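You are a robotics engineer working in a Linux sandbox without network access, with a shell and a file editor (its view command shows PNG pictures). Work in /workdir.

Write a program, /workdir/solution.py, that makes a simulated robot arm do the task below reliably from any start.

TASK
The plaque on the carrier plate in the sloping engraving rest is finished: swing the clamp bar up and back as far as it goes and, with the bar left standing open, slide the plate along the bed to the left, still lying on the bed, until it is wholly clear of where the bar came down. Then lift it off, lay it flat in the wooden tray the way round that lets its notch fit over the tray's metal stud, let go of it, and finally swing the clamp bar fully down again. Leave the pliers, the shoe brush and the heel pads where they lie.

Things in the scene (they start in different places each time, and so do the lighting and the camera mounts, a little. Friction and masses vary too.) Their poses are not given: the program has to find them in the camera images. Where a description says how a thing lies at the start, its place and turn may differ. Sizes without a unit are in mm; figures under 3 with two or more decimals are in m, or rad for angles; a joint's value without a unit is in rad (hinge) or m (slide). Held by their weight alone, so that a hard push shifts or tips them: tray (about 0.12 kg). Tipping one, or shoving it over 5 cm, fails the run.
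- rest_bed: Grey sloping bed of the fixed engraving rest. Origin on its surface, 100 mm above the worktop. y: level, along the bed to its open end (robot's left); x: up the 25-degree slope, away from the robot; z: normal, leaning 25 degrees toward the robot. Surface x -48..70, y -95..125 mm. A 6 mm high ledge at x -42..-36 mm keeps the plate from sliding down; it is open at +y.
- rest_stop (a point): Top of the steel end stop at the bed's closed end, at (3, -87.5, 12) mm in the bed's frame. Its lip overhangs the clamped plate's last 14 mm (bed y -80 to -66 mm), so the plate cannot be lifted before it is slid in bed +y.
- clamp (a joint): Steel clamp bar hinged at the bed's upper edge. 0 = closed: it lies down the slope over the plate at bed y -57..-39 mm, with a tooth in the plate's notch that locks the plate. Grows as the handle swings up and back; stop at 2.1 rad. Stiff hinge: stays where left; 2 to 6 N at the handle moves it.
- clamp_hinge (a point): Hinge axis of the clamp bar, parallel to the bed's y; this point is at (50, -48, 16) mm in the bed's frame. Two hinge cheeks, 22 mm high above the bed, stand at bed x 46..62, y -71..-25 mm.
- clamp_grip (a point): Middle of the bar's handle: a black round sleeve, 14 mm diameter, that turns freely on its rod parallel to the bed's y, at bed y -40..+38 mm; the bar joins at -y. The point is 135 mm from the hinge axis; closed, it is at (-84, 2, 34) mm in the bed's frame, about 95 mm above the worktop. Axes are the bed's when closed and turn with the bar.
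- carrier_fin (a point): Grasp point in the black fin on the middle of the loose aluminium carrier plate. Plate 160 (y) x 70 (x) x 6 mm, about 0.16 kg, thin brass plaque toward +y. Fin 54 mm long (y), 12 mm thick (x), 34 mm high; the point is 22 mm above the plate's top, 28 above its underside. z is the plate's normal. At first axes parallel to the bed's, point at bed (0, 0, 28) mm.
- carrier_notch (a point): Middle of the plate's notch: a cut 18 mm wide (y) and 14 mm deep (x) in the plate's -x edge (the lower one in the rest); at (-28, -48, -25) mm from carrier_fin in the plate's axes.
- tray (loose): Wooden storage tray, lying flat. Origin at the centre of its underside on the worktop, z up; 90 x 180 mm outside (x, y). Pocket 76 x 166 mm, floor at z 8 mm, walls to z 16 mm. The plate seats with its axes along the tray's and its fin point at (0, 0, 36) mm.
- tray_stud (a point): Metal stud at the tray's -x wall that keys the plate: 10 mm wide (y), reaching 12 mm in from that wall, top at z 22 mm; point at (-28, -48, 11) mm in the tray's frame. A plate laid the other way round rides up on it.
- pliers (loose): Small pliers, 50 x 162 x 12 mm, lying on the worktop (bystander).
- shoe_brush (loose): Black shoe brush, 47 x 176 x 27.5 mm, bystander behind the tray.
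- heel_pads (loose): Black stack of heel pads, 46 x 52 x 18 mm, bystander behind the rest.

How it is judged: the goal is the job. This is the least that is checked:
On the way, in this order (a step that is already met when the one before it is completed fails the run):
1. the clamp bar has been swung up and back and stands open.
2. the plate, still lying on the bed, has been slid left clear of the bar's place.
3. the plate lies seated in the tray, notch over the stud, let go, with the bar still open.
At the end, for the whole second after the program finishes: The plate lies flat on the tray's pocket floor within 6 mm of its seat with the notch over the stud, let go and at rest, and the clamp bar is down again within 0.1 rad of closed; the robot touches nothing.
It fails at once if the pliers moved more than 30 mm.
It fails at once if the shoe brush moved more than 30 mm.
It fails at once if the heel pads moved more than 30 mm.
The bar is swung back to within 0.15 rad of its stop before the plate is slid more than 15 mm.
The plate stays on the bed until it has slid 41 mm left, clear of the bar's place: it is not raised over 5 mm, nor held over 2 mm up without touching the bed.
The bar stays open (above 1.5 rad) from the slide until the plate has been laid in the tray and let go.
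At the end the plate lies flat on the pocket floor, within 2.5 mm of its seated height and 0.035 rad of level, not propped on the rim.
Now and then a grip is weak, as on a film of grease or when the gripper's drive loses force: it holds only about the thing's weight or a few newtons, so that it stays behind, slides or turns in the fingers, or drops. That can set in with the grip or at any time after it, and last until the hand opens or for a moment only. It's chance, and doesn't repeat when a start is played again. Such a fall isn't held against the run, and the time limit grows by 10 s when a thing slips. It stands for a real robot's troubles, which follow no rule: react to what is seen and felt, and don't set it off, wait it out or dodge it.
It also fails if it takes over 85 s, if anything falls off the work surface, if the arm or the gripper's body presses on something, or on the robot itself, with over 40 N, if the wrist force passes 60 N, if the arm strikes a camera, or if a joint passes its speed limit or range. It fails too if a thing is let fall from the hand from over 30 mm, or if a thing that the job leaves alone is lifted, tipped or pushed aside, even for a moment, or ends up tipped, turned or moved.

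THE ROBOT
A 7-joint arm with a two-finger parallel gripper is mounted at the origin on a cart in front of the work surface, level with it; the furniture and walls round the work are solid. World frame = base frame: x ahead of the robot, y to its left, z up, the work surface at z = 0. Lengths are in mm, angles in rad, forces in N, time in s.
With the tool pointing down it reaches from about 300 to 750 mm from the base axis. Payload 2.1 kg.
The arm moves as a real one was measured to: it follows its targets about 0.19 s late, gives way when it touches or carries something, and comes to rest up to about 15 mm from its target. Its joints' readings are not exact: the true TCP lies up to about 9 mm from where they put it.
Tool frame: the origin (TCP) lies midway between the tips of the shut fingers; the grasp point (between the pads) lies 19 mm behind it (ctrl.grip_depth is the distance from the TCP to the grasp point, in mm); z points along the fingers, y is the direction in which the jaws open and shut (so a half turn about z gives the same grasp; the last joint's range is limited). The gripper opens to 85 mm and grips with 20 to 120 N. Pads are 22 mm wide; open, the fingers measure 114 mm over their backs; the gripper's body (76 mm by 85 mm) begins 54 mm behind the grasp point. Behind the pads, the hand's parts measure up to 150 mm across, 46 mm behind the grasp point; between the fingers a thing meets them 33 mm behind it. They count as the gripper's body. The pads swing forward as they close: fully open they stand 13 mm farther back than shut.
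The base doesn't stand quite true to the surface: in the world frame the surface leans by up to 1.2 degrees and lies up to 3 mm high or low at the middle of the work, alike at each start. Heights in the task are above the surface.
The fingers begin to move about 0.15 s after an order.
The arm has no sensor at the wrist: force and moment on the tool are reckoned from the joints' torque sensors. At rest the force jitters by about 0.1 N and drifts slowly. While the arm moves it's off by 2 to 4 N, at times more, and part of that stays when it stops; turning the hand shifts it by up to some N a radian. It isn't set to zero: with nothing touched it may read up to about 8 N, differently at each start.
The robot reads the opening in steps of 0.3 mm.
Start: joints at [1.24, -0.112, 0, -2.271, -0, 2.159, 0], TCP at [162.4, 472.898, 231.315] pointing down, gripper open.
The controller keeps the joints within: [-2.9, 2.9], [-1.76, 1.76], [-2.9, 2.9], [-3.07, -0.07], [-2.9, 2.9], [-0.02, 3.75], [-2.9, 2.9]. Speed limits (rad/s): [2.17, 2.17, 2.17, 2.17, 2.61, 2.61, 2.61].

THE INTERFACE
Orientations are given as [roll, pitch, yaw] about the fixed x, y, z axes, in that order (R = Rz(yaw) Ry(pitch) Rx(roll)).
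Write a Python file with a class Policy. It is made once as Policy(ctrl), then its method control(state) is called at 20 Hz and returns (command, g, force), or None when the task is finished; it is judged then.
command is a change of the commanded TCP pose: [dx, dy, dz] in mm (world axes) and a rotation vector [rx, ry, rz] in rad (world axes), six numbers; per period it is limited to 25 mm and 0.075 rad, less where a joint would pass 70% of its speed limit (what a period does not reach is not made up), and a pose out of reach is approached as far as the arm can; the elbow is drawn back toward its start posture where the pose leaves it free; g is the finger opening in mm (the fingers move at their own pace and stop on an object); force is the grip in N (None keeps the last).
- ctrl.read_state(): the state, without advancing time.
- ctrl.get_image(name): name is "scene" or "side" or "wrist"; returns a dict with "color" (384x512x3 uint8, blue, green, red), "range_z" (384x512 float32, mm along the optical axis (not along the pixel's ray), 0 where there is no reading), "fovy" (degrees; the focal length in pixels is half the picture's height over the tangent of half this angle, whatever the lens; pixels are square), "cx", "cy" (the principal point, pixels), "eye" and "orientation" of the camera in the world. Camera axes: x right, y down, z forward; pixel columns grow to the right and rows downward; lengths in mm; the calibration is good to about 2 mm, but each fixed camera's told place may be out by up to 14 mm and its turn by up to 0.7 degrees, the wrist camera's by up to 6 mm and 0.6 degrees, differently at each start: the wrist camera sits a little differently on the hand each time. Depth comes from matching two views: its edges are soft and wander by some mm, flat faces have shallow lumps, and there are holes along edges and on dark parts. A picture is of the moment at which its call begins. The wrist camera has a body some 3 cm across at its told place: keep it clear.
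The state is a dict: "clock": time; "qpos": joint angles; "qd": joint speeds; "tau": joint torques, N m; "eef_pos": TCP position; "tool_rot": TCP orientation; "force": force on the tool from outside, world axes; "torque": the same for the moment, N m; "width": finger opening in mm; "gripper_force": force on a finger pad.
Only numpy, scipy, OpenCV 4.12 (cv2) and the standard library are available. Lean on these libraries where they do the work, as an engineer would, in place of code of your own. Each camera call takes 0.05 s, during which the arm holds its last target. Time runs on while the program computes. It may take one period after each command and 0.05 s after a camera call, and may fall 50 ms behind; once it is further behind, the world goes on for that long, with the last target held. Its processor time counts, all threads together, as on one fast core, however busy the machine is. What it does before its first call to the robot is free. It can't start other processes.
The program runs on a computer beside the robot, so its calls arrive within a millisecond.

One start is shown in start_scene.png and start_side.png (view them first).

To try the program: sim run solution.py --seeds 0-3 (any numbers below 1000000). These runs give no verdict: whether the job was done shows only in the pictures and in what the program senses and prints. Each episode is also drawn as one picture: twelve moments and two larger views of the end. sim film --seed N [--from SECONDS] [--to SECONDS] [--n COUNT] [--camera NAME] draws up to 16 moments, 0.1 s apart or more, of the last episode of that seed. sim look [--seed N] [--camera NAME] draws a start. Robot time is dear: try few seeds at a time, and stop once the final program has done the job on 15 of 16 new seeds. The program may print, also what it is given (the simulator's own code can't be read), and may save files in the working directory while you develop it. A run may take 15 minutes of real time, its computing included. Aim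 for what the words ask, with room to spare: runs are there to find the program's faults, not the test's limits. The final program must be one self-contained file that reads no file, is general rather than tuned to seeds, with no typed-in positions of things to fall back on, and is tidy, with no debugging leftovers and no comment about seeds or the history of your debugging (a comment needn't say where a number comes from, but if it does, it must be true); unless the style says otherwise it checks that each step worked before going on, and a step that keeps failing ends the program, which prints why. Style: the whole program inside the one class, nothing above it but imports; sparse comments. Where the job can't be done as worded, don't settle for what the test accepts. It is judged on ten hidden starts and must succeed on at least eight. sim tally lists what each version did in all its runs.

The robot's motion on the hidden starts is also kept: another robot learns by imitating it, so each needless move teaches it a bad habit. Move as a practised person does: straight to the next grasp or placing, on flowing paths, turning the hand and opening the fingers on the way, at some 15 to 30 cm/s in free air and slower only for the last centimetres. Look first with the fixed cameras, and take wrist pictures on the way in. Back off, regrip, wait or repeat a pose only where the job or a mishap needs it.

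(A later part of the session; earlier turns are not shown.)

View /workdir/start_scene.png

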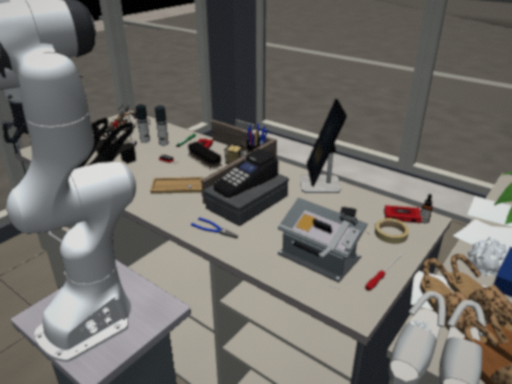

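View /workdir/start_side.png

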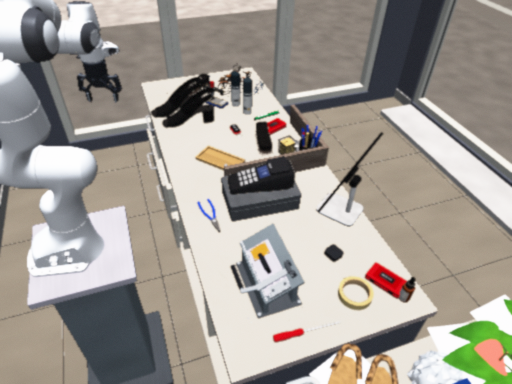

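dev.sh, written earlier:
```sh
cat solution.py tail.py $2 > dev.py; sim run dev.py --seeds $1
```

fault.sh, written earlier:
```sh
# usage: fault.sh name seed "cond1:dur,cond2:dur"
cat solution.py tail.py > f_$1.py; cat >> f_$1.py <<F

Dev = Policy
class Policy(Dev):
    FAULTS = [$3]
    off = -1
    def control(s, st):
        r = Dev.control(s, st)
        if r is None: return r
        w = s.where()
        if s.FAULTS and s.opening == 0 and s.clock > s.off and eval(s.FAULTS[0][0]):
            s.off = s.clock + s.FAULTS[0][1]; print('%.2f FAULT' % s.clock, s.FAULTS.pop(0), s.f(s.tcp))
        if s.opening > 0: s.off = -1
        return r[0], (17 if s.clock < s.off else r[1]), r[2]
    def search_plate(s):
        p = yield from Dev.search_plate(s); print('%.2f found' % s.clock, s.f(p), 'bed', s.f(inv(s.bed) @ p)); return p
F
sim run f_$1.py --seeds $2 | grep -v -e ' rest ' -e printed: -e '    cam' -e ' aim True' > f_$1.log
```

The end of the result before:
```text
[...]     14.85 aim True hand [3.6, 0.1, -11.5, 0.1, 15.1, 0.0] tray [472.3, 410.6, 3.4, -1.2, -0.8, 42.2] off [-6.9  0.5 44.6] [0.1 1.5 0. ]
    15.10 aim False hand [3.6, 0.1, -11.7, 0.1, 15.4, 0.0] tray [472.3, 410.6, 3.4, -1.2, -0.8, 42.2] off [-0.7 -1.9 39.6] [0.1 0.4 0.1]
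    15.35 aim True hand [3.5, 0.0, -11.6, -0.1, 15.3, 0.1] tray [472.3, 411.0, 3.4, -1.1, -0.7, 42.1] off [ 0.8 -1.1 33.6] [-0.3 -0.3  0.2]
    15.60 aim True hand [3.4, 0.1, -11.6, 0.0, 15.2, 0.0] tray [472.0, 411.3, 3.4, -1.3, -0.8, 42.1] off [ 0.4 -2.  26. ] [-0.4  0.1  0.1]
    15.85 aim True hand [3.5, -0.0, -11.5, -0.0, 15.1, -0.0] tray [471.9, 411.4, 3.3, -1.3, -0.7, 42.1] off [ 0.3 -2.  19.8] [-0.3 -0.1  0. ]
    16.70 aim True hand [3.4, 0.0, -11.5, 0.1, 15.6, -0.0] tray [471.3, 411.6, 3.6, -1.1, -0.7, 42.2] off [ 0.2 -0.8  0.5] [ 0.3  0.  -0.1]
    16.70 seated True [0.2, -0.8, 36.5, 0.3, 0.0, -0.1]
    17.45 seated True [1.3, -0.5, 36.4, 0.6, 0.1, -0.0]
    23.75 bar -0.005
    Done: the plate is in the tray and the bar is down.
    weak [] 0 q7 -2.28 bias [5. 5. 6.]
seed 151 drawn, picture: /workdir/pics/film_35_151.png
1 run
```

```bash
cd /workdir && cat -n solution.py | sed -n 1,420p
```

```bash
cd /workdir && cat -n solution.py | sed -n 420,900p; cat fault.sh dev.sh tail.py; sim tally
```

```text
     1	from collections import deque
     2	from itertools import product
     3	from types import SimpleNamespace
     4	
     5	import cv2
     6	import numpy as np
     7	from numpy.linalg import inv, norm
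     8	from scipy.spatial.transform import Rotation
     9	
    10	
    11	class Policy:
    12	    """Unclamp the carrier plate, slide it out, seat it in the tray and close the clamp.
    13	
    14	    Poses are 4x4 matrices, lengths are mm. The plate's frame is at its fin point.
    15	    """
    16	
    17	    SLOPE = np.radians(25)
    18	    HINGE = np.array([50., -48., 16.])
    19	    HANDLE = np.array([-84., 2., 34.])
    20	    BAR_RADIUS = 135.2
    21	    BAR_STOP = 2.1
    22	    FIN_ON_BED = 28.
    23	    FIN_IN_TRAY = 36.
    24	    SLIDE = 56.
    25	    SLIDE_CLEAR = 47.
    26	    HOVER = 21.
    27	    OPENING = 42.
    28	    # Opening ordered and force. The fingers are not ordered shut on the sleeve: if it slipped
    29	    # behind the pads, their links would crush it.
    30	    HANDLE_GRIP = (8., 35.)
    31	    FIN_GRIP = (0., 60.)
    32	    TRIES = 4
    33	
    34	    SPEED = 260.
    35	    ACCEL = 650.
    36	    BRAKE = 450.
    37	    TURN_RATE = 1.
    38	
    39	    # The arm: links as (a, d, twist in quarter turns), and a model of how it follows its targets.
    40	    LINKS = [(0, 333, 0), (0, 0, -1), (0, 316, 1), (82.5, 0, 1), (-82.5, 384, -1), (0, 0, 1), (88, 0, 1)]
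    41	    TOOL = 280.4
    42	    LAG = .2
    43	    EXTRA_LAG = np.array([.015, .02, .015, .06, .004, .025, .004])
    44	    JOINT_STEP = .6 * .05 * np.array([2.17, 2.17, 2.17, 2.17, 2.61, 2.61, 2.61])
    45	    ELBOW_PULL = np.array([0, 0, -.036, 0, -.036, 0, 0])
    46	    JOINT_STIFFNESS = np.array([34, 23, 45, 24, 24, 25, 12])
    47	    HAND_STIFFNESS = np.array([3.8e-4, 3.8e-4, 3.8e-4, 14, 14, 14])
    48	    FRICTION = np.array([.64, .53, .52, .62, .5, .6, .34])
    49	
    50	    UP = np.array([0., 0., 1.])
    51	    # Hand pointing down on a part: jaws along the part's x, camera over its -y end.
    52	    DOWN = np.array([[0., 1, 0, 0], [1, 0, 0, 0], [0, 0, -1, 0], [0, 0, 0, 1]])
    53	
    54	    def __init__(self, ctrl):
    55	        cv2.setNumThreads(1)
    56	        self.ctrl = ctrl
    57	        self.build_models()
    58	        self.job = self.run()
    59	        self.opening, self.squeeze = self.OPENING, None
    60	        self.command = None
    61	        self.path = None
    62	        self.camera_error = 0.
    63	        self.bias = np.zeros(6)
    64	        self.heading = np.zeros(7)
    65	        self.joint_rate = np.zeros(7)
    66	        self.free = np.eye(6)
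    67	        self.history = deque(maxlen=12)
    68	
    69	    def control(self, state):
    70	        self.sense(state)
    71	        if self.command is None:
    72	            self.command = self.wanted = self.ref = self.tcp
    73	            self.last_clock = self.clock
    74	        try:
    75	            next(self.job)
    76	        except StopIteration:
    77	            return None
    78	        except RuntimeError as why:
    79	            print(f"Stopped: {why}")
    80	            return None
    81	        self.sense(self.ctrl.read_state())
    82	        return self.servo(), self.opening, self.squeeze
    83	
    84	    def sense(self, state):
    85	        self.clock, self.width, self.force = state["clock"], state["width"], np.array(state["force"])
    86	        self.joints, self.joint_speeds = np.array(state["qpos"]), np.array(state["qd"])
    87	        self.pinch = state["gripper_force"]
    88	        self.tcp = self.pose(state["eef_pos"], state["tool_rot"])
    89	
    90	    # ---- The job ----
    91	
    92	    def run(self):
    93	        self.survey()
    94	        yield from self.reach_rest()
    95	        yield from self.swing_bar(0., self.BAR_STOP)
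    96	        yield from self.move_plate()
    97	        yield from self.arrive(3.)
    98	        yield from self.swing_bar(self.BAR_STOP, 0.)
    99	        yield from self.let_go()
   100	        self.plan([], self.tcp @ self.pose([0, 0, -70]))
   101	        yield from self.arrive(8., 25.)
   102	        print("Done: the plate is in the tray and the bar is down.")
   103	
   104	    def survey(self):
   105	        for _ in range(self.TRIES):
   106	            views = [self.look("side"), self.look("scene")]
   107	            self.bed = self.first(self.find_rest(view) for view in views)
   108	            self.tray = self.first(self.find_tray(view) for view in views)
   109	            if self.bed is not None and self.tray is not None:
   110	                self.clutter = np.vstack([view.points[::2, ::2][view.depth[::2, ::2] > 0] for view in views])
   111	                return
   112	        raise RuntimeError("the fixed cameras do not show the " + ("rest" if self.bed is None else "tray"))
   113	
   114	    def reach_rest(self):
   115	        """Sweep past the tray to the closed handle, measuring both with the wrist camera."""
   116	        goal = self.handle_grasp(0.)
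   117	        start, end = self.tcp[:3, 3], goal[:3, 3]
   118	        height = max(start[2], end[2] + 140)
   119	        above = end - goal[:3, 2] * (height - end[2])
   120	        middle = (start + above) / 2
   121	        middle[:2] *= norm(above[:2]) / norm(middle[:2])
   122	        self.plan([middle, above], goal, blend=[400, 110], turn=(0., .8), gate=55.)
   123	        yield from self.until(self.passing_tray)
   124	        self.tray = self.first([self.find_tray(self.look()), self.tray])
   125	        yield from self.until(lambda: self.in_frame(self.bed, self.tcp[:3, 3])[1] < 110)
   126	        for _ in range(2 * self.TRIES):
   127	            bed = self.find_rest(self.look())
   128	            if bed is not None:
   129	                break
   130	            yield from self.pause(.1)
   131	        else:
   132	            raise RuntimeError("the wrist camera does not find the rest")
   133	        self.bed, self.gate = bed, 0.
   134	        self.goal = self.handle_grasp(0.)
   135	        yield from self.until(lambda: self.in_frame(self.bed, self.tcp[:3, 3])[1] < 25, 1.)
   136	        self.track_rest(self.look())
   137	        self.goal = self.handle_grasp(0.)
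   138	        yield from self.arrive(3.)
   139	
   140	    def passing_tray(self):
   141	        behind, aside, _ = self.in_frame(self.tcp, self.tray[:3, 3])
   142	        return aside < 190 or behind > 115 or self.left < 300
   143	
   144	    def swing_bar(self, angle, target):
   145	        """With the open fingers round the handle, swing the bar until it is felt and seen at its stop."""
   146	        way = np.sign(target - angle)
   147	        for _ in range(self.TRIES + 1):
   148	            unloaded = self.force
   149	            if (yield from self.grip(self.HANDLE_GRIP)):
   150	                arc = [self.handle_at(a) for a in np.linspace(angle, target + .25 * way, 40)]
   151	                arc = np.array(arc) - arc[0] + self.tcp[:3, 3]
   152	                ahead = self.unit(self.handle_at(target + .01 * way) - self.handle_at(target))
   153	                self.plan(arc[1:-1], self.placed(self.tcp, arc[-1]), speed=170., creep=(42., 40.))
   154	                yield from self.until(lambda: self.left <= 0 or not self.holding() or self.jammed(unloaded)
   155	                                      or (self.left < 70 and (unloaded - self.force) @ ahead > 13))
   156	                self.relax()
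   157	            view = self.look()
   158	            angle = self.bar_angle(view)
   159	            if angle is not None and (target - angle) * way < .06:
   160	                self.calibrate(view)
   161	                return
   162	            print("The bar is not at its stop: gripping the handle again.")
   163	            yield from self.let_go()
   164	            angle = yield from self.regain_handle(angle)
   165	        raise RuntimeError("the clamp bar does not reach its stop")
   166	
   167	    def regain_handle(self, angle):
   168	        if angle is None:
   169	            self.plan([self.at(self.tcp, [0, 0, -60])], self.handle_grasp(1.2) @ self.pose([0, 0, -80]))
   170	            yield from self.arrive(8., 25.)
   171	            angle = self.bar_angle(self.look())
   172	            if angle is None:
   173	                raise RuntimeError("the clamp's handle is not to be seen")
   174	        goal = self.handle_grasp(angle)
   175	        x, y, z = self.in_frame(goal, self.tcp[:3, 3])
   176	        clear = min(z, -45)
   177	        self.plan([] if abs(y) < 8 else self.at(goal, [[x, y, clear], [0, 0, clear]]), goal, blend=15.)
   178	        yield from self.arrive(3.)
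   179	        return angle
   180	
   181	    def move_plate(self):
   182	        plate = self.bed @ self.pose([0, 0, self.FIN_ON_BED])
   183	        yield from self.let_go()
   184	        off_handle = self.tcp[:3, 3] - 52 * self.tcp[:3, 2]
   185	        height = self.in_frame(self.bed, off_handle)[2]
   186	        goal = self.fin_grasp(plate)
   187	        over_fin = self.in_frame(self.bed, goal[:3, 3]) * [1, 1, 0] + [0, 0, height]
   188	        self.plan([off_handle, self.at(self.bed, over_fin)], goal, blend=[28, 75], turn=(.1, .7))
   189	        yield from self.until(lambda: self.left < 75)
   190	        self.track_rest(self.look())
   191	        plate = self.bed @ self.pose([0, 0, self.FIN_ON_BED])
   192	        self.goal = self.fin_grasp(plate)
   193	        for _ in range(self.TRIES + 1):
   194	            yield from self.arrive(2.5, 18.)
   195	            self.in_hand = inv(self.tcp) @ plate
   196	            gripped = yield from self.grip(self.FIN_GRIP)
   197	            if self.on_bed(plate) and self.in_frame(self.bed, plate[:3, 3])[1] < self.SLIDE_CLEAR:
   198	                gripped, plate = yield from self.slide(plate, gripped)
   199	                if not gripped:
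   200	                    print("The grip on the fin did not hold during the slide: gripping again.")
   201	                    yield from self.let_go()
   202	                    self.plan([], self.fin_grasp(plate))
   203	                    continue
   204	            if gripped and (yield from self.carry(plate)) and (yield from self.seat()):
   205	                plate = yield from self.leave_tray()
   206	                if plate is not None and self.seated(plate):
   207	                    return
   208	            print("The plate is neither held nor seated: looking for it.")
   209	            plate = yield from self.search_plate()
   210	            if self.seated(plate):
   211	                self.head_for_bar()
   212	                return
   213	            goal = self.fin_grasp(plate)
   214	            self.plan([goal[:3, 3] + 90 * plate[:3, 2]], goal, blend=50., turn=(0., .65))
   215	        raise RuntimeError("the plate could not be brought into the tray")
   216	
   217	    def slide(self, plate, gripped):
   218	        """Slide the plate clear of the bar's place, bearing lightly on the bed."""
   219	        along, normal = self.bed[:3, 1], self.bed[:3, 2]
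   220	        for press in (4.5, 0.):
   221	            unloaded = self.force
   222	            if gripped:
   223	                rest = self.SLIDE - self.in_frame(self.bed, plate[:3, 3])[1]
   224	                start = self.ref[:3, 3] - press * normal
   225	                self.plan([start], self.placed(self.ref, start + rest * along), speed=110., blend=4., creep=(0., 0.))
   226	                self.free[:3, :3] = np.eye(3) - np.outer(normal, normal)
   227	                yield from self.until(lambda: not self.holding() or self.jammed(unloaded) or self.left <= 0)
   228	                yield from self.until(lambda: not self.holding() or self.error() @ np.r_[along, 0, 0, 0] < 4, .6)
   229	            view = self.look()
   230	            x, y, _ = self.in_frame(self.bed, self.grasp_point())
   231	            turned = self.between(np.eye(4), inv(self.bed) @ view.tcp @ self.in_hand)[5]
   232	            plate = self.track_plate(view, self.bed @ self.pose([x, y, self.FIN_ON_BED], [0, 0, turned]), slid=(-70, 20))
   233	            if plate is None:
   234	                raise RuntimeError("the plate is not to be seen on the bed")
   235	            self.in_hand = inv(self.tcp) @ plate
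   236	            centred = abs(self.in_frame(plate, self.grasp_point())[1]) < 12
   237	            gripped = self.holding() and centred and self.pinch > self.squeeze / 2
   238	            if not gripped or self.in_frame(self.bed, plate[:3, 3])[1] >= self.SLIDE_CLEAR:
   239	                return gripped, plate
   240	        return False, plate
   241	
   242	    def carry(self, plate):
   243	        """Lift the plate and bring it over the tray; False if it is lost on the way."""
   244	        self.relax()
   245	        self.free = np.eye(6)
   246	        goal = self.seat_grasp()
   247	        start, end = self.tcp[:3, 3], goal[:3, 3]
   248	        near = norm((end - start)[:2]) < 90
   249	        height = max(start[2], end[2]) + 55 if near else max(self.clearance(start, end) + 60, start[2] + 80)
   250	        lift = self.unit(plate[:3, 2] + self.UP)
   251	        via = [start + lift * (height - start[2]) / lift[2], end + self.tray[:3, 2] * (height - end[2])]
   252	        self.plan(via, goal, blend=[25, 12] if near else [70, 120], turn=(.15, .55) if near else (.1, .75),
   253	                  tilt=None if near else (.02, .35), creep=(55., 38.), gate=self.HOVER)
   254	        yield from self.until(lambda: self.left < 220 or not self.holding())
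   255	        if self.holding():
   256	            self.aim(self.look())
   257	        return self.holding()
   258	
   259	    def seat(self):
   260	        """Line the plate up over the pocket, lower it and check that it lies on the floor."""
   261	        for _ in range(self.TRIES):
   262	            if not (yield from self.line_up()):
   263	                return False
   264	            unloaded = self.force
   265	            self.gate = 0.
   266	            yield from self.until(lambda: self.over_seat()[2] < .8 or not self.holding()
   267	                                  or (self.force - unloaded)[2] > 9, 1.5)
   268	            self.free = np.zeros((6, 6))
   269	            self.relax()
   270	            if not self.holding():
   271	                return False
   272	            self.aim(self.look())
   273	            if self.seated(self.tcp @ self.in_hand, slack=1.):
   274	                return True
   275	            print("The plate has not gone into the pocket: lining it up again.")
   276	            self.free = np.eye(6)
   277	            goal = self.seat_grasp()
   278	            rise = self.tray[:3, 2] * (self.HOVER + 10)
   279	            self.plan([self.tcp[:3, 3] + .7 * rise, goal[:3, 3] + rise], goal, speed=80., blend=5., turn=(.2, .5),
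   280	                      creep=(30., 35.), gate=self.HOVER)
   281	            yield from self.until(lambda: self.left <= self.HOVER + 2)
   282	        raise RuntimeError("the plate does not go into the tray's pocket")
   283	
   284	    def line_up(self):
   285	        """Keep correcting the aim on the way down, until the plate is close over the pocket and true to it."""
   286	        yield from self.until(lambda: self.left < 55 or not self.holding())
   287	        yield from self.until(lambda: self.over_seat()[2] < 48 or not self.holding(), 1.5)
   288	        deadline = self.clock + 6
   289	        while self.holding():
   290	            if self.clock > deadline:
   291	                raise RuntimeError("the plate cannot be lined up with the tray")
   292	            trusted = self.aim(self.look()) and self.over_seat()[2] < 33 and norm(self.over_seat()[:2]) < 3.5
   293	            if (yield from self.until(lambda: trusted and self.lined_up(), .25)):
   294	                return True
   295	        return False
   296	
   297	    def leave_tray(self):
   298	        """Let go and set off for the bar; returns the plate's pose as seen on the way up."""
   299	        plate = self.tcp @ self.in_hand
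   300	        yield from self.let_go()
   301	        self.head_for_bar()
   302	        yield from self.until(lambda: self.in_frame(plate, self.tcp[:3, 3])[2] > 8, 1.5)
   303	        view = self.look()
   304	        self.tray = self.first([self.track_tray(view, self.tray), self.tray])
   305	        return self.track_plate(view, plate)
   306	
   307	    def head_for_bar(self):
   308	        start, goal = self.tcp[:3, 3], self.handle_grasp(self.BAR_STOP)
   309	        above = goal[:3, 3] - 65 * goal[:3, 2]
   310	        height = max(self.clearance(start, above) + 70, start[2] + 10)
   311	        self.plan([np.r_[start[:2], height], above], goal, blend=[140, 40], turn=(.08, .8))
   312	
   313	    def search_plate(self):
   314	        """Find a dropped plate, below the hand, where the fixed cameras see it, or back toward the rest."""
   315	        spot = self.tcp[:3, 3]
   316	        self.relax()
   317	        self.opening, self.free = self.OPENING, np.eye(6)
   318	        handle = self.handle_at(self.BAR_STOP)
   319	        for _ in range(self.TRIES):
   320	            here = self.ref[:3, 3]
   321	            height = max(self.clearance(spot, spot, 60.) + 150, self.clearance(here, spot) + 60)
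   322	            if min(norm((spot - handle)[:2]), norm((here - handle)[:2])) < 200:
   323	                height = max(height, handle[2] + 35)
   324	            goal = self.pose([spot[0], spot[1] + 45, height]) @ self.DOWN
   325	            self.plan([np.r_[here[:2], max(height, here[2])]], goal, creep=(0., 0.), turn=(.1, 1.))
   326	            yield from self.arrive(10., 25.)
   327	            plate = self.find_plate(self.look())
   328	            if plate is not None:
   329	                if plate[2, 2] < .7:
   330	                    raise RuntimeError("the plate has fallen on its side")
   331	                return plate
   332	            seen = [p.mean(0) for name in ("side", "scene") for p in self.plaques(self.look(name))]
   333	            spot = min(seen, key=lambda p: norm(p - spot), default=spot + 100 * self.unit(self.bed[:3, 3] - spot))
   334	        raise RuntimeError("the dropped plate is not to be found with its fin up")
   335	
   336	    def grip(self, order):
   337	        self.opening, self.squeeze = order
   338	        self.free = np.zeros((6, 6))
   339	        yield from self.until(lambda: self.width < 17, 1.)
   340	        yield from self.pause(.15)
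   341	        self.relax()
   342	        return self.holding()
   343	
   344	    def let_go(self):
   345	        self.opening = self.OPENING
   346	        if not (yield from self.until(lambda: self.width > 17, 1.5)):
   347	            raise RuntimeError("the fingers do not open")
   348	        self.relax()
   349	        self.free = np.eye(6)
   350	
   351	    def holding(self):
   352	        return max(7, self.opening + 1.5) < self.width < 24
   353	
   354	    def jammed(self, unloaded):
   355	        return norm(self.force - unloaded) > 24
   356	
   357	    def aim(self, view):
   358	        """Measure the held plate and the tray in one picture, so that the camera's errors cancel."""
   359	        plate = self.track_plate(view, view.tcp @ self.in_hand, held=True)
   360	        if plate is not None:
   361	            self.in_hand = inv(view.tcp) @ plate
   362	        tray = self.track_tray(view, self.tray)
   363	        if tray is not None:
   364	            self.tray = tray
   365	        self.goal = self.seat_grasp()
   366	        return plate is not None and tray is not None
   367	
   368	    # ---- Geometry of the job ----
   369	
   370	    def handle_at(self, angle):
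   371	        arm = Rotation.from_rotvec([0, angle, 0]).apply(self.HANDLE - self.HINGE)
   372	        return self.at(self.bed, self.HINGE + arm)
   373	
   374	    def handle_grasp(self, angle):
   375	        """The sleeve turns freely, so the hand keeps one attitude over the whole swing."""
   376	        upright = np.radians(14 + np.clip(self.bed_twist()[1] / 2, 0, 6))
   377	        hand = self.placed(self.bed, self.handle_at(angle)) @ self.pose(rpy=[0, upright, 0])
   378	        return hand @ self.DOWN @ self.pose([0, 0, self.ctrl.grip_depth])
   379	
   380	    def fin_grasp(self, plate):
   381	        """Where the last joint would reach its limit, the hand leans about the jaw axis into the arm's plane."""
   382	        twist, excess = self.bed_twist()
   383	        in_plane = np.degrees(np.arctan(np.tan(np.radians(twist)) * np.sin(self.SLOPE)))
   384	        lean = min((in_plane + 2) * np.clip((excess + 2) / 8, 0, 1) + max(excess - 13, 0), 37)
   385	        hand = plate @ self.pose([0, 0, 6], [-np.radians(lean) if self.on_bed(plate) else 0, 0, 0])
   386	        return hand @ self.DOWN @ self.pose([0, 0, self.ctrl.grip_depth])
   387	
   388	    def bed_twist(self):
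   389	        """Degrees by which the bed is turned left of its bearing, and beyond what suits the wrist at that reach."""
   390	        x, y = self.bed[:2, 3]
   391	        twist = np.degrees(np.arctan2(self.bed[1, 0], self.bed[0, 0]) - np.arctan2(y, x))
   392	        return twist, twist - (.085 * np.hypot(x, y) - 24)
   393	
   394	    def seat_grasp(self):
   395	        return self.tray @ self.pose([0, 0, self.FIN_IN_TRAY - 2]) @ inv(self.in_hand)
   396	
   397	    def grasp_point(self):
   398	        return self.at(self.tcp, [0, 0, -self.ctrl.grip_depth])
   399	
   400	    def over_seat(self, plate=None):
   401	        plate = self.tcp @ self.in_hand if plate is None else plate
   402	        return self.between(self.pose([0, 0, self.FIN_IN_TRAY]), inv(self.tray) @ plate)
   403	
   404	    def lined_up(self):
   405	        off = self.over_seat()
   406	        return abs(off[0]) + 80 * abs(off[5]) < 1.8 and abs(off[1]) < 1.4 and norm(off[3:5]) < .04
   407	
   408	    def seated(self, plate, slack=0.):
   409	        off = self.over_seat(plate)
   410	        return norm(off[:2]) < 5.5 and off[2] < 2.5 + slack and norm(off[3:5]) < .045 and abs(off[5]) < .07
   411	
   412	    def on_bed(self, plate):
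   413	        off = self.between(self.pose([0, 0, self.FIN_ON_BED]), inv(self.bed) @ plate)
   414	        return abs(off[0]) < 15 and -15 < off[1] < 130 and abs(off[2]) < 8 and norm(off[3:]) < .2
   415	
   416	    def clearance(self, start, end, radius=115.):
   417	        """Height of the tallest thing near a line, stray depth points aside."""
   418	        line = (end - start)[:2]
   419	        points = self.clutter[(self.clutter[:, 2] > -30) & (self.clutter[:, 2] < 330)]
   420	        points = points[np.hypot(points[:, 0], points[:, 1]) > 330]
```

```text
   420	        points = points[np.hypot(points[:, 0], points[:, 1]) > 330]
   421	        rel = points[:, :2] - start[:2]
   422	        share = np.clip((rel * line).sum(1) / max(line @ line, 1.), 0, 1)
   423	        heights = np.sort(points[norm(rel - share[:, None] * line, axis=1) < radius, 2])
   424	        return max(heights[-8], 0.) if len(heights) >= 8 else 0.
   425	
   426	    # ---- Motion ----
   427	
   428	    def plan(self, via, goal, speed=SPEED, blend=40., turn=(0., 1.), tilt=None, creep=(20., 60.), gate=0.):
   429	        """Start along a path with rounded corners. self.goal may be corrected under way.
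   430	
   431	        turn is the share of the way over which the hand turns, creep the length and speed of the
   432	        slow ending, and gate the distance from the end at which the hand waits until it is cleared.
   433	        """
   434	        corners = np.array([self.ref[:3, 3], *via, goal[:3, 3]])
   435	        legs = norm(np.diff(corners, axis=0), axis=1) + 1e-6
   436	        u = np.linspace(0, 1, 14)[:, None]
   437	        line = [corners[:1]]
   438	        for i, size in enumerate(np.broadcast_to(blend, len(via)), 1):
   439	            back = min(size / legs[i - 1], .85 if i == 1 else .5)
   440	            on = min(size / legs[i], .85 if i == len(via) else .5)
   441	            line.append(corners[i] + (1 - u) ** 2 * back * (corners[i - 1] - corners[i])
   442	                        + u ** 2 * on * (corners[i + 1] - corners[i]))
   443	        line = np.vstack(line + [corners[-1:]])
   444	        run = np.r_[0, np.cumsum(norm(np.diff(line, axis=0), axis=1) + 1e-4)]
   445	        s = np.linspace(0, run[-1], int(np.clip(run[-1] / 3, 12, 200)))
   446	        points = np.column_stack([np.interp(s, run, axis) for axis in line.T])
   447	        first, last = self.attitude(self.ref), self.attitude(goal)
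   448	        begin, end = np.transpose([tilt or turn, tilt or turn, turn])
   449	        share = np.clip((s[:, None] / s[-1] - begin) / (end - begin), 0, 1)
   450	        angles = first + share ** 2 * (3 - 2 * share) * (last - first)
   451	
   452	        bend = norm(np.gradient(np.gradient(points, s, axis=0), s, axis=0), axis=1)
   453	        spin = norm(np.gradient(angles, s, axis=0), axis=1)
   454	        v = np.minimum(np.sqrt(1.5 * self.ACCEL / (bend + 1e-9)), self.TURN_RATE / (spin + 1e-9)).clip(max=speed)
   455	        slow = s[-1] - s < creep[0]
   456	        v[slow] = v[slow].clip(max=creep[1])
   457	        v[[0, -1]] = 0
   458	        ahead = s - s[:, None]
   459	        v = np.sqrt((v ** 2 + 2 * np.where(ahead > 0, self.BRAKE * ahead, -self.ACCEL * ahead)).min(1))
   460	        times = np.r_[0, np.cumsum(2 * s[1] / (v[1:] + v[:-1]))]
   461	        self.path = SimpleNamespace(times=times, table=np.column_stack([s[-1] - s, points, angles]),
   462	                                    time=0., end=goal, shift=np.zeros(6))
   463	        self.goal, self.gate, self.left = goal, gate, s[-1]
   464	
   465	    def attitude(self, hand):
   466	        """Roll, pitch and yaw from DOWN, the yaw unwrapped so that turns keep within the last joint's range."""
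   467	        rpy = Rotation.from_matrix((hand @ self.DOWN)[:3, :3]).as_euler("xyz")
   468	        middle = np.arctan2(hand[1, 3], hand[0, 3]) - np.pi / 2
   469	        rpy[2] = middle + (rpy[2] - middle + np.pi) % (2 * np.pi) - np.pi
   470	        return rpy
   471	
   472	    def servo(self):
   473	        """Advance along the path and return the step to command."""
   474	        dt = np.clip(self.clock - self.last_clock, .05, .1)
   475	        self.last_clock = self.clock
   476	        joints = self.joints + sum(turn for clock, *_, turn in self.history if clock > self.clock - self.LAG + .02)
   477	        jacobian = self.jacobian(joints)
   478	        inverse = np.linalg.pinv(jacobian)
   479	        elbow = (np.eye(7) - inverse @ jacobian) @ (joints * self.ELBOW_PULL)
   480	        if self.path is not None:
   481	            ahead = self.between(self.on_path(self.path.time)[1], self.on_path(self.path.time + .05)[1])
   482	            haste = (abs(inverse @ ahead) / self.JOINT_STEP).max()
   483	            self.advance(dt / max(1., haste / .7))
   484	
   485	        # In the free directions, correct the difference from where the lagging arm should be by now.
   486	        error = np.zeros(6)
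   487	        past = [entry for entry in self.history if entry[0] <= self.clock - self.LAG + .01]
   488	        if past:
   489	            _, ref, asked, _ = past[-1]
   490	            calm = 1 / (1 + (norm(self.between(ref, self.ref)[:3]) / self.LAG / 38) ** 2)
   491	            error = .55 * calm * self.free @ self.between(self.tcp, ref)
   492	            self.bias += 3.3 * calm * dt * self.free @ (self.between(self.tcp, asked) - self.bias)
   493	        wanted = self.moved(self.ref, self.bias + error)
   494	
   495	        # Lead each joint by its friction, in the direction in which it is about to move.
   496	        motion = inverse @ self.between(self.wanted, wanted) + elbow
   497	        self.wanted = wanted
   498	        self.heading = (self.heading + motion / .005).clip(-1, 1)
   499	        self.joint_rate += .6 * (motion / dt - self.joint_rate)
   500	        stiffness = np.diag(self.JOINT_STIFFNESS) + jacobian.T @ (self.HAND_STIFFNESS[:, None] * jacobian)
   501	        lead = jacobian @ (np.linalg.solve(stiffness, self.FRICTION * self.heading) + self.EXTRA_LAG * self.joint_rate)
   502	
   503	        step = self.between(self.command, self.moved(wanted, lead))
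   504	        step /= max(1., norm(step[:3]) / 24.5, norm(step[3:]) / .073, (abs(inverse @ step + elbow) / self.JOINT_STEP).max())
   505	        self.command = self.moved(self.command, step)
   506	        self.history.append((self.clock, self.ref, self.moved(self.command, -lead), inverse @ step + elbow))
   507	        return step
   508	
   509	    def on_path(self, time):
   510	        row = np.array([np.interp(time, self.path.times, column) for column in self.path.table.T])
   511	        return row[0], self.pose(row[1:4], row[4:]) @ self.DOWN
   512	
   513	    def advance(self, dt):
   514	        path = self.path
   515	        limit = np.interp(self.gate, path.table[::-1, 0], path.times[::-1])
   516	        path.time = min(path.time + dt, max(limit, path.time))
   517	        path.shift += min(dt / .15, 1.) * (self.between(path.end, self.goal) - path.shift)
   518	        self.left, pose = self.on_path(path.time)
   519	        self.ref = self.moved(pose, path.shift)
   520	
   521	    def jacobian(self, joints):
   522	        frame, axes, origins = np.eye(4), [], []
   523	        for (a, d, twist), angle in zip(self.LINKS, joints):
   524	            c, s, ct, st = np.cos(angle), np.sin(angle), np.cos(twist * np.pi / 2), np.sin(twist * np.pi / 2)
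   525	            frame = frame @ [[c, -s, 0, a], [s * ct, c * ct, -st, -d * st], [s * st, c * st, ct, d * ct], [0, 0, 0, 1]]
   526	            axes.append(frame[:3, 2])
   527	            origins.append(frame[:3, 3])
   528	        return np.vstack([np.cross(axes, self.at(frame, [0, 0, self.TOOL]) - origins).T, np.transpose(axes)])
   529	
   530	    def relax(self):
   531	        """Stop pushing: take the place where the hand comes to rest as its target."""
   532	        self.path = None
   533	        self.ref = self.moved(self.tcp, .1 * self.jacobian(self.joints) @ self.joint_speeds)
   534	        self.wanted = self.moved(self.ref, self.bias)
   535	        self.heading, self.joint_rate = np.zeros(7), np.zeros(7)
   536	        self.history.clear()
   537	
   538	    def error(self):
   539	        return self.between(self.tcp, self.goal)
   540	
   541	    def arrive(self, tolerance, allowance=12.):
   542	        unloaded = self.force
   543	        yield from self.until(lambda: self.left <= 0 or self.jammed(unloaded))
   544	        bias = self.bias.copy()
   545	        yield from self.until(lambda: norm(self.error()[:3]) < tolerance or self.jammed(unloaded), .8)
   546	        miss = norm(self.error()[:3])
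   547	        if miss >= tolerance:
   548	            self.bias = bias
   549	            self.relax()
   550	            if miss > allowance:
   551	                raise RuntimeError("the hand is blocked on its way")
   552	
   553	    def until(self, done, timeout=12.):
   554	        end = self.clock + timeout
   555	        while not done():
   556	            if self.clock >= end - 1e-6:
   557	                return False
   558	            yield
   559	        return True
   560	
   561	    def pause(self, seconds):
   562	        yield from self.until(lambda: False, seconds)
   563	
   564	    # ---- Vision ----
   565	
   566	    def build_models(self):
   567	        """Edge samples (point, outward normal), flat faces and depth templates of the parts."""
   568	        def grid(xs, ys, zs):
   569	            return np.array(list(product(xs, ys, zs)), float)
   570	
   571	        def outline(x0, x1, y0, y1, z, step=4.):
   572	            xs, ys = np.arange(x0 + 3, x1 - 2, step), np.arange(y0 + 3, y1 - 2, step)
   573	            sides = [(grid([x0], ys, [z]), [-1, 0, 0]), (grid([x1], ys, [z]), [1, 0, 0]),
   574	                     (grid(xs, [y0], [z]), [0, -1, 0]), (grid(xs, [y1], [z]), [0, 1, 0])]
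   575	            return np.vstack([np.hstack([p, np.tile(n, (len(p), 1))]) for p, n in sides])
   576	
   577	        def off_notch(p):
   578	            return p[(p[:, 0] > -18) | (abs(p[:, 1] + 48) > 11)]
   579	
   580	        plaque = outline(-25, 25, 33, 75, -21.4) * [1, 1, 1, -1, -1, 1]
   581	        rim = off_notch(outline(-35, 35, -80, 80, -22, 3.))
   582	        top = off_notch(grid([-29, -23, -17, -11, 11, 17, 23, 29], np.arange(-76, 77, 4), [-22]))
   583	        fin = np.vstack([grid([-2, 2], np.arange(-24, 25, 3), [12]), grid([-2, 2], [-27], np.arange(-16, 10, 3))])
   584	        around = np.vstack([outline(-39, 39, -84, 84, -22)[:, :3], grid([-3, 0, 3], [-37, -34, -31, 31, 34], [12]),
   585	                            grid([-31, -26], [-52, -48, -44], [-22])])
   586	        self.plate_model = SimpleNamespace(edges=np.vstack([rim, plaque]), face=top,
   587	                                           solid=np.vstack([top, fin]), empty=around)
   588	
   589	        lift = np.r_[0, 0, self.FIN_ON_BED, 0, 0, 0]
   590	        border = outline(-48, 70, -95, 125, 0)
   591	        edges = np.vstack([border[border[:, 0] > -30], plaque + lift, rim[(rim[:, 0] > -30) & (rim[:, 1] > -30)] + lift])
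   592	        face = np.vstack([grid([44, 53, 62], np.arange(-15, 120, 6), [0]), grid(np.arange(-28, 40, 8), [90, 103, 116], [0]),
   593	                          top[(top[:, 1] > -32) & (top[:, 1] < 30)][::2] + lift[:3],
   594	                          grid(np.arange(-30, 40, 5), [-51, -45], [16])])
   595	        self.rest_model = SimpleNamespace(edges=edges, face=face, solid=face,
   596	                                          empty=outline(-62, 84, -109, 139, 0, 8.)[:, :3])
   597	        self.tray_edges = outline(-45, 45, -90, 90, 16, 2.)
   598	        self.stud = grid([-33, -30, -27], [-51, -48, -45], [20])
   599	        self.worktop = np.vstack([outline(-45 - d, 45 + d, -90 - d, 90 + d, 0, 9.)[:, :3] for d in (22, 38, 54)])
   600	        self.pixels = np.dstack(np.meshgrid(np.arange(512), np.arange(384))).astype(np.float32)
   601	
   602	    def look(self, name="wrist"):
   603	        self.sense(self.ctrl.read_state())
   604	        image = self.ctrl.get_image(name)
   605	        camera = self.pose(image["eye"], image["orientation"])
   606	        if name == "wrist":
   607	            camera[:3, 3] -= self.camera_error * self.tcp[:3, 1]
   608	        depth, colour = image["range_z"], cv2.GaussianBlur(image["color"], (3, 3), .7)
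   609	        focal = float(depth.shape[0] / 2 / np.tan(np.radians(image["fovy"]) / 2))
   610	        centre = np.float32([image["cx"], image["cy"]])
   611	        local = np.dstack([(self.pixels - centre) * (depth / focal)[..., None], depth])
   612	        blue, green, red = cv2.split(colour.astype(np.float32))
   613	        grey = (blue + green + red) / 3
   614	        warmth = np.minimum(red - blue, 3 * (green - blue))
   615	        return SimpleNamespace(
   616	            camera=camera, tcp=self.tcp, focal=focal, centre=centre, depth=depth, colour=colour,
   617	            points=cv2.transform(local, camera[:3]),
   618	            nearest=cv2.erode(np.where(depth > 0, depth, np.float32(1e4)), np.ones((5, 5), np.uint8)),
   619	            wood=100 * warmth / (grey + 25), shade=cv2.merge([.6 * grey, warmth]))
   620	
   621	    def project(self, view, local):
   622	        return (view.focal * local[..., :2] / local[..., 2:].clip(min=1.) + view.centre).astype(np.float32)
   623	
   624	    def sample(self, image, pixels, mode=cv2.INTER_NEAREST):
   625	        rows = pixels.reshape(-1, pixels.shape[-2], 2)
   626	        values = cv2.remap(image, rows, None, mode, borderMode=cv2.BORDER_CONSTANT)
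   627	        return values.reshape(pixels.shape[:-1] + image.shape[2:])
   628	
   629	    def best_pose(self, view, poses, model, tolerance):
   630	        """The candidate whose solid points lie on the depth image and whose empty points are seen through."""
   631	        to_camera = inv(view.camera) @ np.asarray(poses)
   632	        score = 0
   633	        for points, sign in ((model.solid, 1), (model.empty, -1)):
   634	            local = points @ to_camera[:, :3, :3].transpose(0, 2, 1) + to_camera[:, None, :3, 3]
   635	            depth = self.sample(view.depth, self.project(view, local))
   636	            gap = np.where(depth > 0, depth - local[..., 2], -1e3)
   637	            score = score + sign * ((abs(gap) <= tolerance).sum(1) - (gap > tolerance).sum(1))
   638	        return poses[np.argmax(score)]
   639	
   640	    def fit(self, view, pose, edges, face, image, reaches):
   641	        """Robust Gauss-Newton fit of a pose to edges in the picture and to depth on level faces.
   642	
   643	        Along an edge's normal a wood image must fall, and a shade image must not turn colder.
   644	        Returns the pose, the edge samples that match and the share of the unhidden face points that do.
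   645	        """
   646	        points, outward = edges[:, :3], edges[:, 3:]
   647	        face_rows = np.hstack([np.tile(self.UP, (len(face), 1)), np.cross(face, self.UP)])
   648	        prior = np.diag(1 / np.array([4., 4., 4., .05, .05, .05]) ** 2)
   649	        for reach in reaches:
   650	            to_camera = inv(view.camera) @ pose
   651	            turn = to_camera[:3, :3]
   652	            local = self.at(to_camera, points)
   653	            pixels = self.project(view, local)
   654	            along = self.project(view, local + np.cross(self.UP, outward) @ turn.T) - pixels
   655	            across = along[:, ::-1] * [1, -1] / (norm(along, axis=1, keepdims=True) + 1e-9)
< truncated lines 237-277 >
...== label) & (view.depth[box] > 0)
   697	            points = view.points[box][inside].astype(float)
   698	            if len(points) > 30:
   699	                middle = np.median(points, axis=0)
   700	                if 300 < norm(middle[:2]) < 800 and middle[2] > -45:
   701	                    yield points[norm(points - middle, axis=1) < 130], ((view.depth[box][inside] / view.focal) ** 2).sum()
   702	
   703	    def plaques(self, view):
   704	        for points, area in self.warm_patches(view):
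   705	            spread = norm(points - np.median(points, axis=0), axis=1)
   706	            if 450 < area < 3200 and np.percentile(spread, 85) < 36:
   707	                yield points[spread < 40]
   708	
   709	    def find_rest(self, view):
   710	        model = self.rest_model
   711	        for points in self.plaques(view):
   712	            middle = points.mean(0)
   713	            if 65 < middle[2] < 150:
   714	                poses = [self.pose(middle, [0, -self.SLOPE, yaw]) @ self.pose([0, -54, -6.6])
   715	                         for yaw in np.radians(np.arange(-45, 46, 3))]
   716	                pose = self.best_pose(view, poses, model, 6.)
   717	                pose, edges, flat = self.fit(view, pose, model.edges, model.face, view.shade, (12, 10, 6, 4, 3))
   718	                if len(edges) > 70 and flat > .6 and abs(np.arccos(pose[2, 2]) - self.SLOPE) < .12:
   719	                    return pose
   720	        return None
   721	
   722	    def track_rest(self, view):
   723	        model = self.rest_model
   724	        pose, edges, flat = self.fit(view, self.bed, model.edges, model.face, view.shade, (7, 5, 3, 3))
   725	        if abs(edges[:, 3:5]).sum(0).min() >= 12 and flat > .6 and norm(self.between(self.bed, pose)[:3]) < 12:
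   726	            self.bed = pose
   727	
   728	    def find_tray(self, view):
   729	        for points, area in sorted(self.warm_patches(view), key=lambda patch: -patch[1]):
   730	            level = np.median(points[:, 2])
   731	            if level > 45 or not 3000 < area < 26000:
   732	                continue
   733	            eye = view.camera[:3, 3]
   734	            flat = eye + (points - eye) * ((level - eye[2]) / (points[:, 2:] - eye[2]))
   735	            middle, size, angle = cv2.minAreaRect(flat[:, :2].astype(np.float32))
   736	            yaw = np.radians(angle + (90 if size[0] > size[1] else 0))
   737	            pose = self.track_tray(view, self.pose([*middle, level - 9], [0, 0, yaw]), (22, 14, 8, 4, 3), 95)
   738	            if pose is not None:
   739	                return min(pose, pose @ self.pose(rpy=[0, 0, np.pi]), key=lambda way: self.wood_at_stud(view, way))
   740	        return None
   741	
   742	    def wood_at_stud(self, view, tray):
   743	        """Woodiness where the stud should be, as a share of the tray's; in between if that spot is hidden."""
   744	        local = self.at(inv(view.camera) @ tray, self.stud)
   745	        pixels = self.project(view, local)
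   746	        if (abs(self.sample(view.depth, pixels) - local[:, 2]) < 25).mean() < .6:
   747	            return .7
   748	        floor = self.project(view, self.at(inv(view.camera) @ tray, self.plate_model.face + [0, 0, 30]))
   749	        return self.sample(view.wood, pixels, cv2.INTER_LINEAR).mean() / np.percentile(self.sample(view.wood, floor), 75)
   750	
   751	    def track_tray(self, view, pose, reaches=(14, 9, 5, 3, 2), least=35):
   752	        edges = self.tray_edges.copy()
   753	        facing = ((self.in_frame(pose, view.camera[:3, 3]) - edges[:, :3]) * edges[:, 3:]).sum(1) > 0
   754	        edges[facing, 2] = 0
   755	        pose, edges, flat = self.fit(view, pose, edges, self.worktop, view.wood, reaches)
   756	        on_sides, on_ends = abs(edges[:, 3:5]).sum(0)
   757	        return pose if len(edges) >= least and on_sides >= 15 and on_ends >= 4 and flat > .5 else None
   758	
   759	    def fit_plate(self, view, pose, reaches, least):
   760	        model = self.plate_model
   761	        pose, edges, flat = self.fit(view, pose, model.edges, model.face, view.shade, reaches)
   762	        return pose if len(edges) >= least and abs(edges[:, 3:5]).sum(0).min() >= 6 and flat > .75 else None
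   763	
   764	    def settle_plate(self, view, pose):
   765	        """Fit the plate, taking its place lengthwise from the fin's end: its edges alone can be mistaken."""
   766	        model = self.plate_model
   767	        pose = self.fit(view, pose, model.edges, model.face, view.shade, (7, 5))[0]
   768	        x, y, z = cv2.transform(view.points[view.depth > 0][None], inv(pose)[:3])[0].T
   769	        fin = np.sort(y[(abs(x) < 4) & (z > -11) & (z < 15) & (abs(y + 27) < 36)])
   770	        if len(fin) < 60:
   771	            return None
   772	        return self.fit_plate(view, pose @ self.pose([0, fin[20] + 27.5, 0]), (3.5, 3, 2.5), 30)
   773	
   774	    def track_plate(self, view, pose, slid=(-16, 16), held=False):
   775	        """Refine a plate pose that may be out along the fin or, if held, have turned in the fingers."""
   776	        model = self.plate_model
   777	        poses = [pose @ self.pose([x, y, 0]) for x in (0, -4, 4) for y in np.arange(*slid, 2.)]
   778	        plate = self.settle_plate(view, self.best_pose(view, poses, model, 3.5))
   779	        if plate is None and held:
   780	            for turns, ys, zs in ((np.arange(-1., 1.01, .08), range(-24, 25, 8), range(-24, 13, 4)),
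   781	                                  (np.arange(-.08, .09, .04), range(-8, 9, 2), (-2, 0, 2))):
   782	                shifts = np.array([self.pose([0, y, z]) for y, z in product(ys, zs)])
   783	                poses = np.vstack([pose @ self.pose(rpy=[turn, 0, 0]) @ shifts for turn in turns])
   784	                pose = self.best_pose(view, poses, model, 3.5)
   785	            plate = self.settle_plate(view, pose)
   786	        return plate
   787	
   788	    def find_plate(self, view):
   789	        for points in self.plaques(view):
   790	            middle = points.mean(0)
   791	            normal = np.linalg.eigh(np.cov(points.T))[1][:, 0]
   792	            normal *= np.sign(normal @ (view.camera[:3, 3] - middle))
   793	            level = self.pose(middle)
   794	            level[:3, :3] = Rotation.align_vectors([normal], [self.UP])[0].as_matrix()
   795	            poses = [level @ self.pose(rpy=[0, 0, yaw]) @ self.pose([0, -54, 21.4])
   796	                     for yaw in np.radians(np.arange(0, 360, 3))]
   797	            pose = self.fit_plate(view, self.best_pose(view, poses, self.plate_model, 3.5), (7, 5, 3, 2.5), 90)
   798	            if pose is not None:
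   799	                return pose
   800	        return None
   801	
   802	    def calibrate(self, view):
   803	        """A held sleeve lies midway between the pads: that shows the wrist camera's sideways error."""
   804	        x, y, z = cv2.transform(view.points[view.depth > 0][None], inv(view.tcp)[:3])[0].T
   805	        sleeve = y[(abs(x + 31) < 6) & (abs(y) < 16) & (z > -45) & (z < 0)]
   806	        if self.holding() and len(sleeve) > 60:
   807	            error = float(np.clip(np.median(sleeve), -7, 7))
   808	            self.camera_error += error
   809	            self.bed = self.placed(self.bed, self.bed[:3, 3] - error * view.tcp[:3, 1])
   810	
   811	    def bar_angle(self, view):
   812	        """The bar's angle, from where the joint of bar and handle stands on its arc."""
   813	        points = view.points[::2, ::2][view.depth[::2, ::2] > 0]
   814	        local = cv2.transform(points[None], inv(self.bed)[:3])[0]
   815	        points = points[(local[:, 1] > -54) & (local[:, 1] < -28)].astype(float)
   816	        x, _, z = self.in_frame(view.tcp, points).T
   817	        points = points[((x < -24) & (z > -65)) | (z > 5)]
   818	        rays = points - view.camera[:3, 3]
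   819	        arm = self.in_frame(self.bed, points + 5.5 * rays / norm(rays, axis=1, keepdims=True)) - self.HINGE
   820	        closed = self.HANDLE - self.HINGE
   821	        angles = np.arctan2(arm[:, 2], -arm[:, 0]) - np.arctan2(closed[2], -closed[0])
   822	        angles = angles[(abs(np.hypot(arm[:, 0], arm[:, 2]) - self.BAR_RADIUS) < 9) & (angles > -.2) & (angles < 2.4)]
   823	        return float(np.median(angles)) if len(angles) >= 15 else None
   824	
   825	    # ---- Poses ----
   826	
   827	    @staticmethod
   828	    def pose(position=(0, 0, 0), rpy=None):
   829	        pose = np.eye(4)
   830	        pose[:3, 3] = position
   831	        if rpy is not None:
   832	            pose[:3, :3] = Rotation.from_euler("xyz", rpy).as_matrix()
   833	        return pose
   834	
   835	    @staticmethod
   836	    def placed(pose, position):
   837	        pose = pose.copy()
   838	        pose[:3, 3] = position
   839	        return pose
   840	
   841	    @staticmethod
   842	    def at(pose, points):
   843	        return np.asarray(points) @ pose[:3, :3].T + pose[:3, 3]
   844	
   845	    @staticmethod
   846	    def in_frame(pose, points):
   847	        return (points - pose[:3, 3]) @ pose[:3, :3]
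   848	
   849	    @staticmethod
   850	    def between(a, b):
   851	        return np.r_[b[:3, 3] - a[:3, 3], Rotation.from_matrix(b[:3, :3] @ a[:3, :3].T).as_rotvec()]
   852	
   853	    @staticmethod
   854	    def moved(pose, step):
   855	        result = np.eye(4)
   856	        result[:3, :3] = Rotation.from_rotvec(step[3:]).as_matrix() @ pose[:3, :3]
   857	        result[:3, 3] = pose[:3, 3] + step[:3]
   858	        return result
   859	
   860	    @staticmethod
   861	    def unit(vector):
   862	        return vector / norm(vector)
   863	
   864	    @staticmethod
   865	    def first(candidates):
   866	        return next((c for c in candidates if c is not None), None)
# usage: fault.sh name seed "cond1:dur,cond2:dur"
cat solution.py tail.py > f_$1.py; cat >> f_$1.py <<F

Dev = Policy
class Policy(Dev):
    FAULTS = [$3]
    off = -1
    def control(s, st):
        r = Dev.control(s, st)
        if r is None: return r
        w = s.where()
        if s.FAULTS and s.opening < 10 and s.clock > s.off and eval(s.FAULTS[0][0]):
            s.off = s.clock + s.FAULTS[0][1]; print('%.2f FAULT' % s.clock, s.FAULTS.pop(0), s.f(s.tcp))
        if s.opening > 10: s.off = -1
        return r[0], (17 if s.clock < s.off else r[1]), r[2]
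    def search_plate(s):
        p = yield from Dev.search_plate(s); print('%.2f found' % s.clock, s.f(p), 'bed', s.f(inv(s.bed) @ p)); return p
F
sim run f_$1.py --seeds $2 | grep -v -e ' rest ' -e printed: -e '    cam' -e ' aim True' > f_$1.log
cat solution.py tail.py $2 > dev.py; sim run dev.py --seeds $1


import pickle, os, sys, time
Base = Policy
class Policy(Base):
    def __init__(s, ctrl):
        class W:
            grip_depth = ctrl.grip_depth
            read_state = staticmethod(ctrl.read_state)
            @staticmethod
            def get_image(n):
                st = ctrl.read_state(); im = ctrl.get_image(n); s.ims.append((st, im, n, sys._getframe(2).f_code.co_name)); return im
        s.ims = []; s.log = []; s.fits = []; s.cams = {}; s.tag = os.urandom(2).hex()
        Base.__init__(s, W); print('TAG', s.tag)
    def where(s):
        g = s.job; n = []
        while g is not None and g.gi_frame is not None:
            n.append(g.gi_code.co_name); g = g.gi_yieldfrom
        return '/'.join(n[1:])
    def f(s, T): return None if T is None else np.round(np.r_[T[:3, 3], Rotation.from_matrix(T[:3, :3]).as_euler('xyz', degrees=True)], 1).tolist()
    def fit(s, *a):
        r = Base.fit(s, *a); s.cams[len(s.ims) - 1] = a[0].camera; s.fits.append((len(s.ims) - 1, a[2], r)); return r
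    def bar_angle(s, v):
        a = Base.bar_angle(s, v); print('%.2f bar' % s.clock, a and round(a, 3)); return a
    def aim(s, v, **k):
        r = Base.aim(s, v, **k); o = s.over_seat()
        print('%.2f aim' % s.clock, r, 'hand', s.f(s.in_hand @ s.DOWN), 'tray', s.f(s.tray), 'off', np.round(o[:3], 1), np.round(np.degrees(o[3:]), 1)); return r
    def calibrate(s, v):
        Base.calibrate(s, v); print("cam", round(s.camera_error, 1))
    def track_rest(s, v):
        a = s.bed; Base.track_rest(s, v); print("%.2f rest" % s.clock, s.f(inv(a) @ s.bed))
    def slide(s, *a):
        r = yield from Base.slide(s, *a); print('%.2f slid' % s.clock, r[0], 'bed', s.f(s.bed), s.f(inv(s.bed) @ r[1])); return r
    def seated(s, p, **k):
        r = Base.seated(s, p, **k); print('%.2f seated' % s.clock, r, s.f(inv(s.tray) @ p)); return r
    def control(s, st):
        try:
            r = Base.control(s, st)
        except Exception:
            import traceback; print(traceback.format_exc()); r = None
        if st['width'] > 7 and st['width'] < 14 and 0 < st['gripper_force'] < .5 * s.squeeze and s.opening < 10 and 'grip' not in s.where(): s.weak = getattr(s, 'weak', []) + [round(st['clock'], 2)]
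        if r is None: print('weak', getattr(s, 'weak', [])[:1], len(getattr(s, 'weak', [])), 'q7 %.2f' % min(l[0]['qpos'][6] for l in s.log), 'bias', np.round(np.abs([l[2][:3] for l in s.log]).max(0)))
        s.log.append((st, s.ref, s.bias.copy(), s.where(), getattr(s, 'left', 0), s.opening))
        if r is None:
            pickle.dump((s.log, s.ims, s.fits, s.cams), open('/workdir/d/%s.pkl' % s.tag, 'wb'))
        return r
versions 1-4: 9 runs
version 5, dev.py: 2 runs, on seeds 0-1; peak wrist force 16 N, highest fall 0 mm, largest shift of a thing to be left alone 0 mm
version 6, dev.py: 4 runs, on seeds 0-3; peak wrist force 18 N, highest fall 0 mm, largest shift of a thing to be left alone 0 mm
version 7, dev.py: 8 runs, on seeds 4-11; peak wrist force 17 N, highest fall 0 mm, largest shift of a thing to be left alone 0 mm
version 8, f_c.py: 1 runs, on seeds 14; peak wrist force 18 N, highest fall 82 mm, largest shift of a thing to be left alone 17 mm
version 9, f_d.py: 1 runs, on seeds 15; peak wrist force 18 N, highest fall 587 mm, largest shift of a thing to be left alone 38 mm
version 10, f_b.py: 1 runs, on seeds 13; peak wrist force 18 N, highest fall 38 mm, largest shift of a thing to be left alone 0 mm
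version 11, f_a.py: 1 runs, on seeds 12; peak wrist force 14 N, highest fall 0 mm, largest shift of a thing to be left alone 0 mm
version 12, f_a.py: 1 runs, on seeds 12; peak wrist force 16 N, highest fall 0 mm, largest shift of a thing to be left alone 0 mm
version 13, f_c.py: 1 runs, on seeds 16; peak wrist force 16 N, highest fall 53 mm, largest shift of a thing to be left alone 18 mm
version 14, f_d.py: 1 runs, on seeds 17; peak wrist force 18 N, highest fall 76 mm, largest shift of a thing to be left alone 0 mm
version 15, f_a.py: 1 runs, on seeds 12; peak wrist force 16 N, highest fall 0 mm, largest shift of a thing to be left alone 0 mm
version 16, dev.py: 4 runs, on seeds 103,107,132,151; peak wrist force 21 N, highest fall 0 mm, largest shift of a thing to be left alone 0 mm
The program as it stands hasn't run.
```

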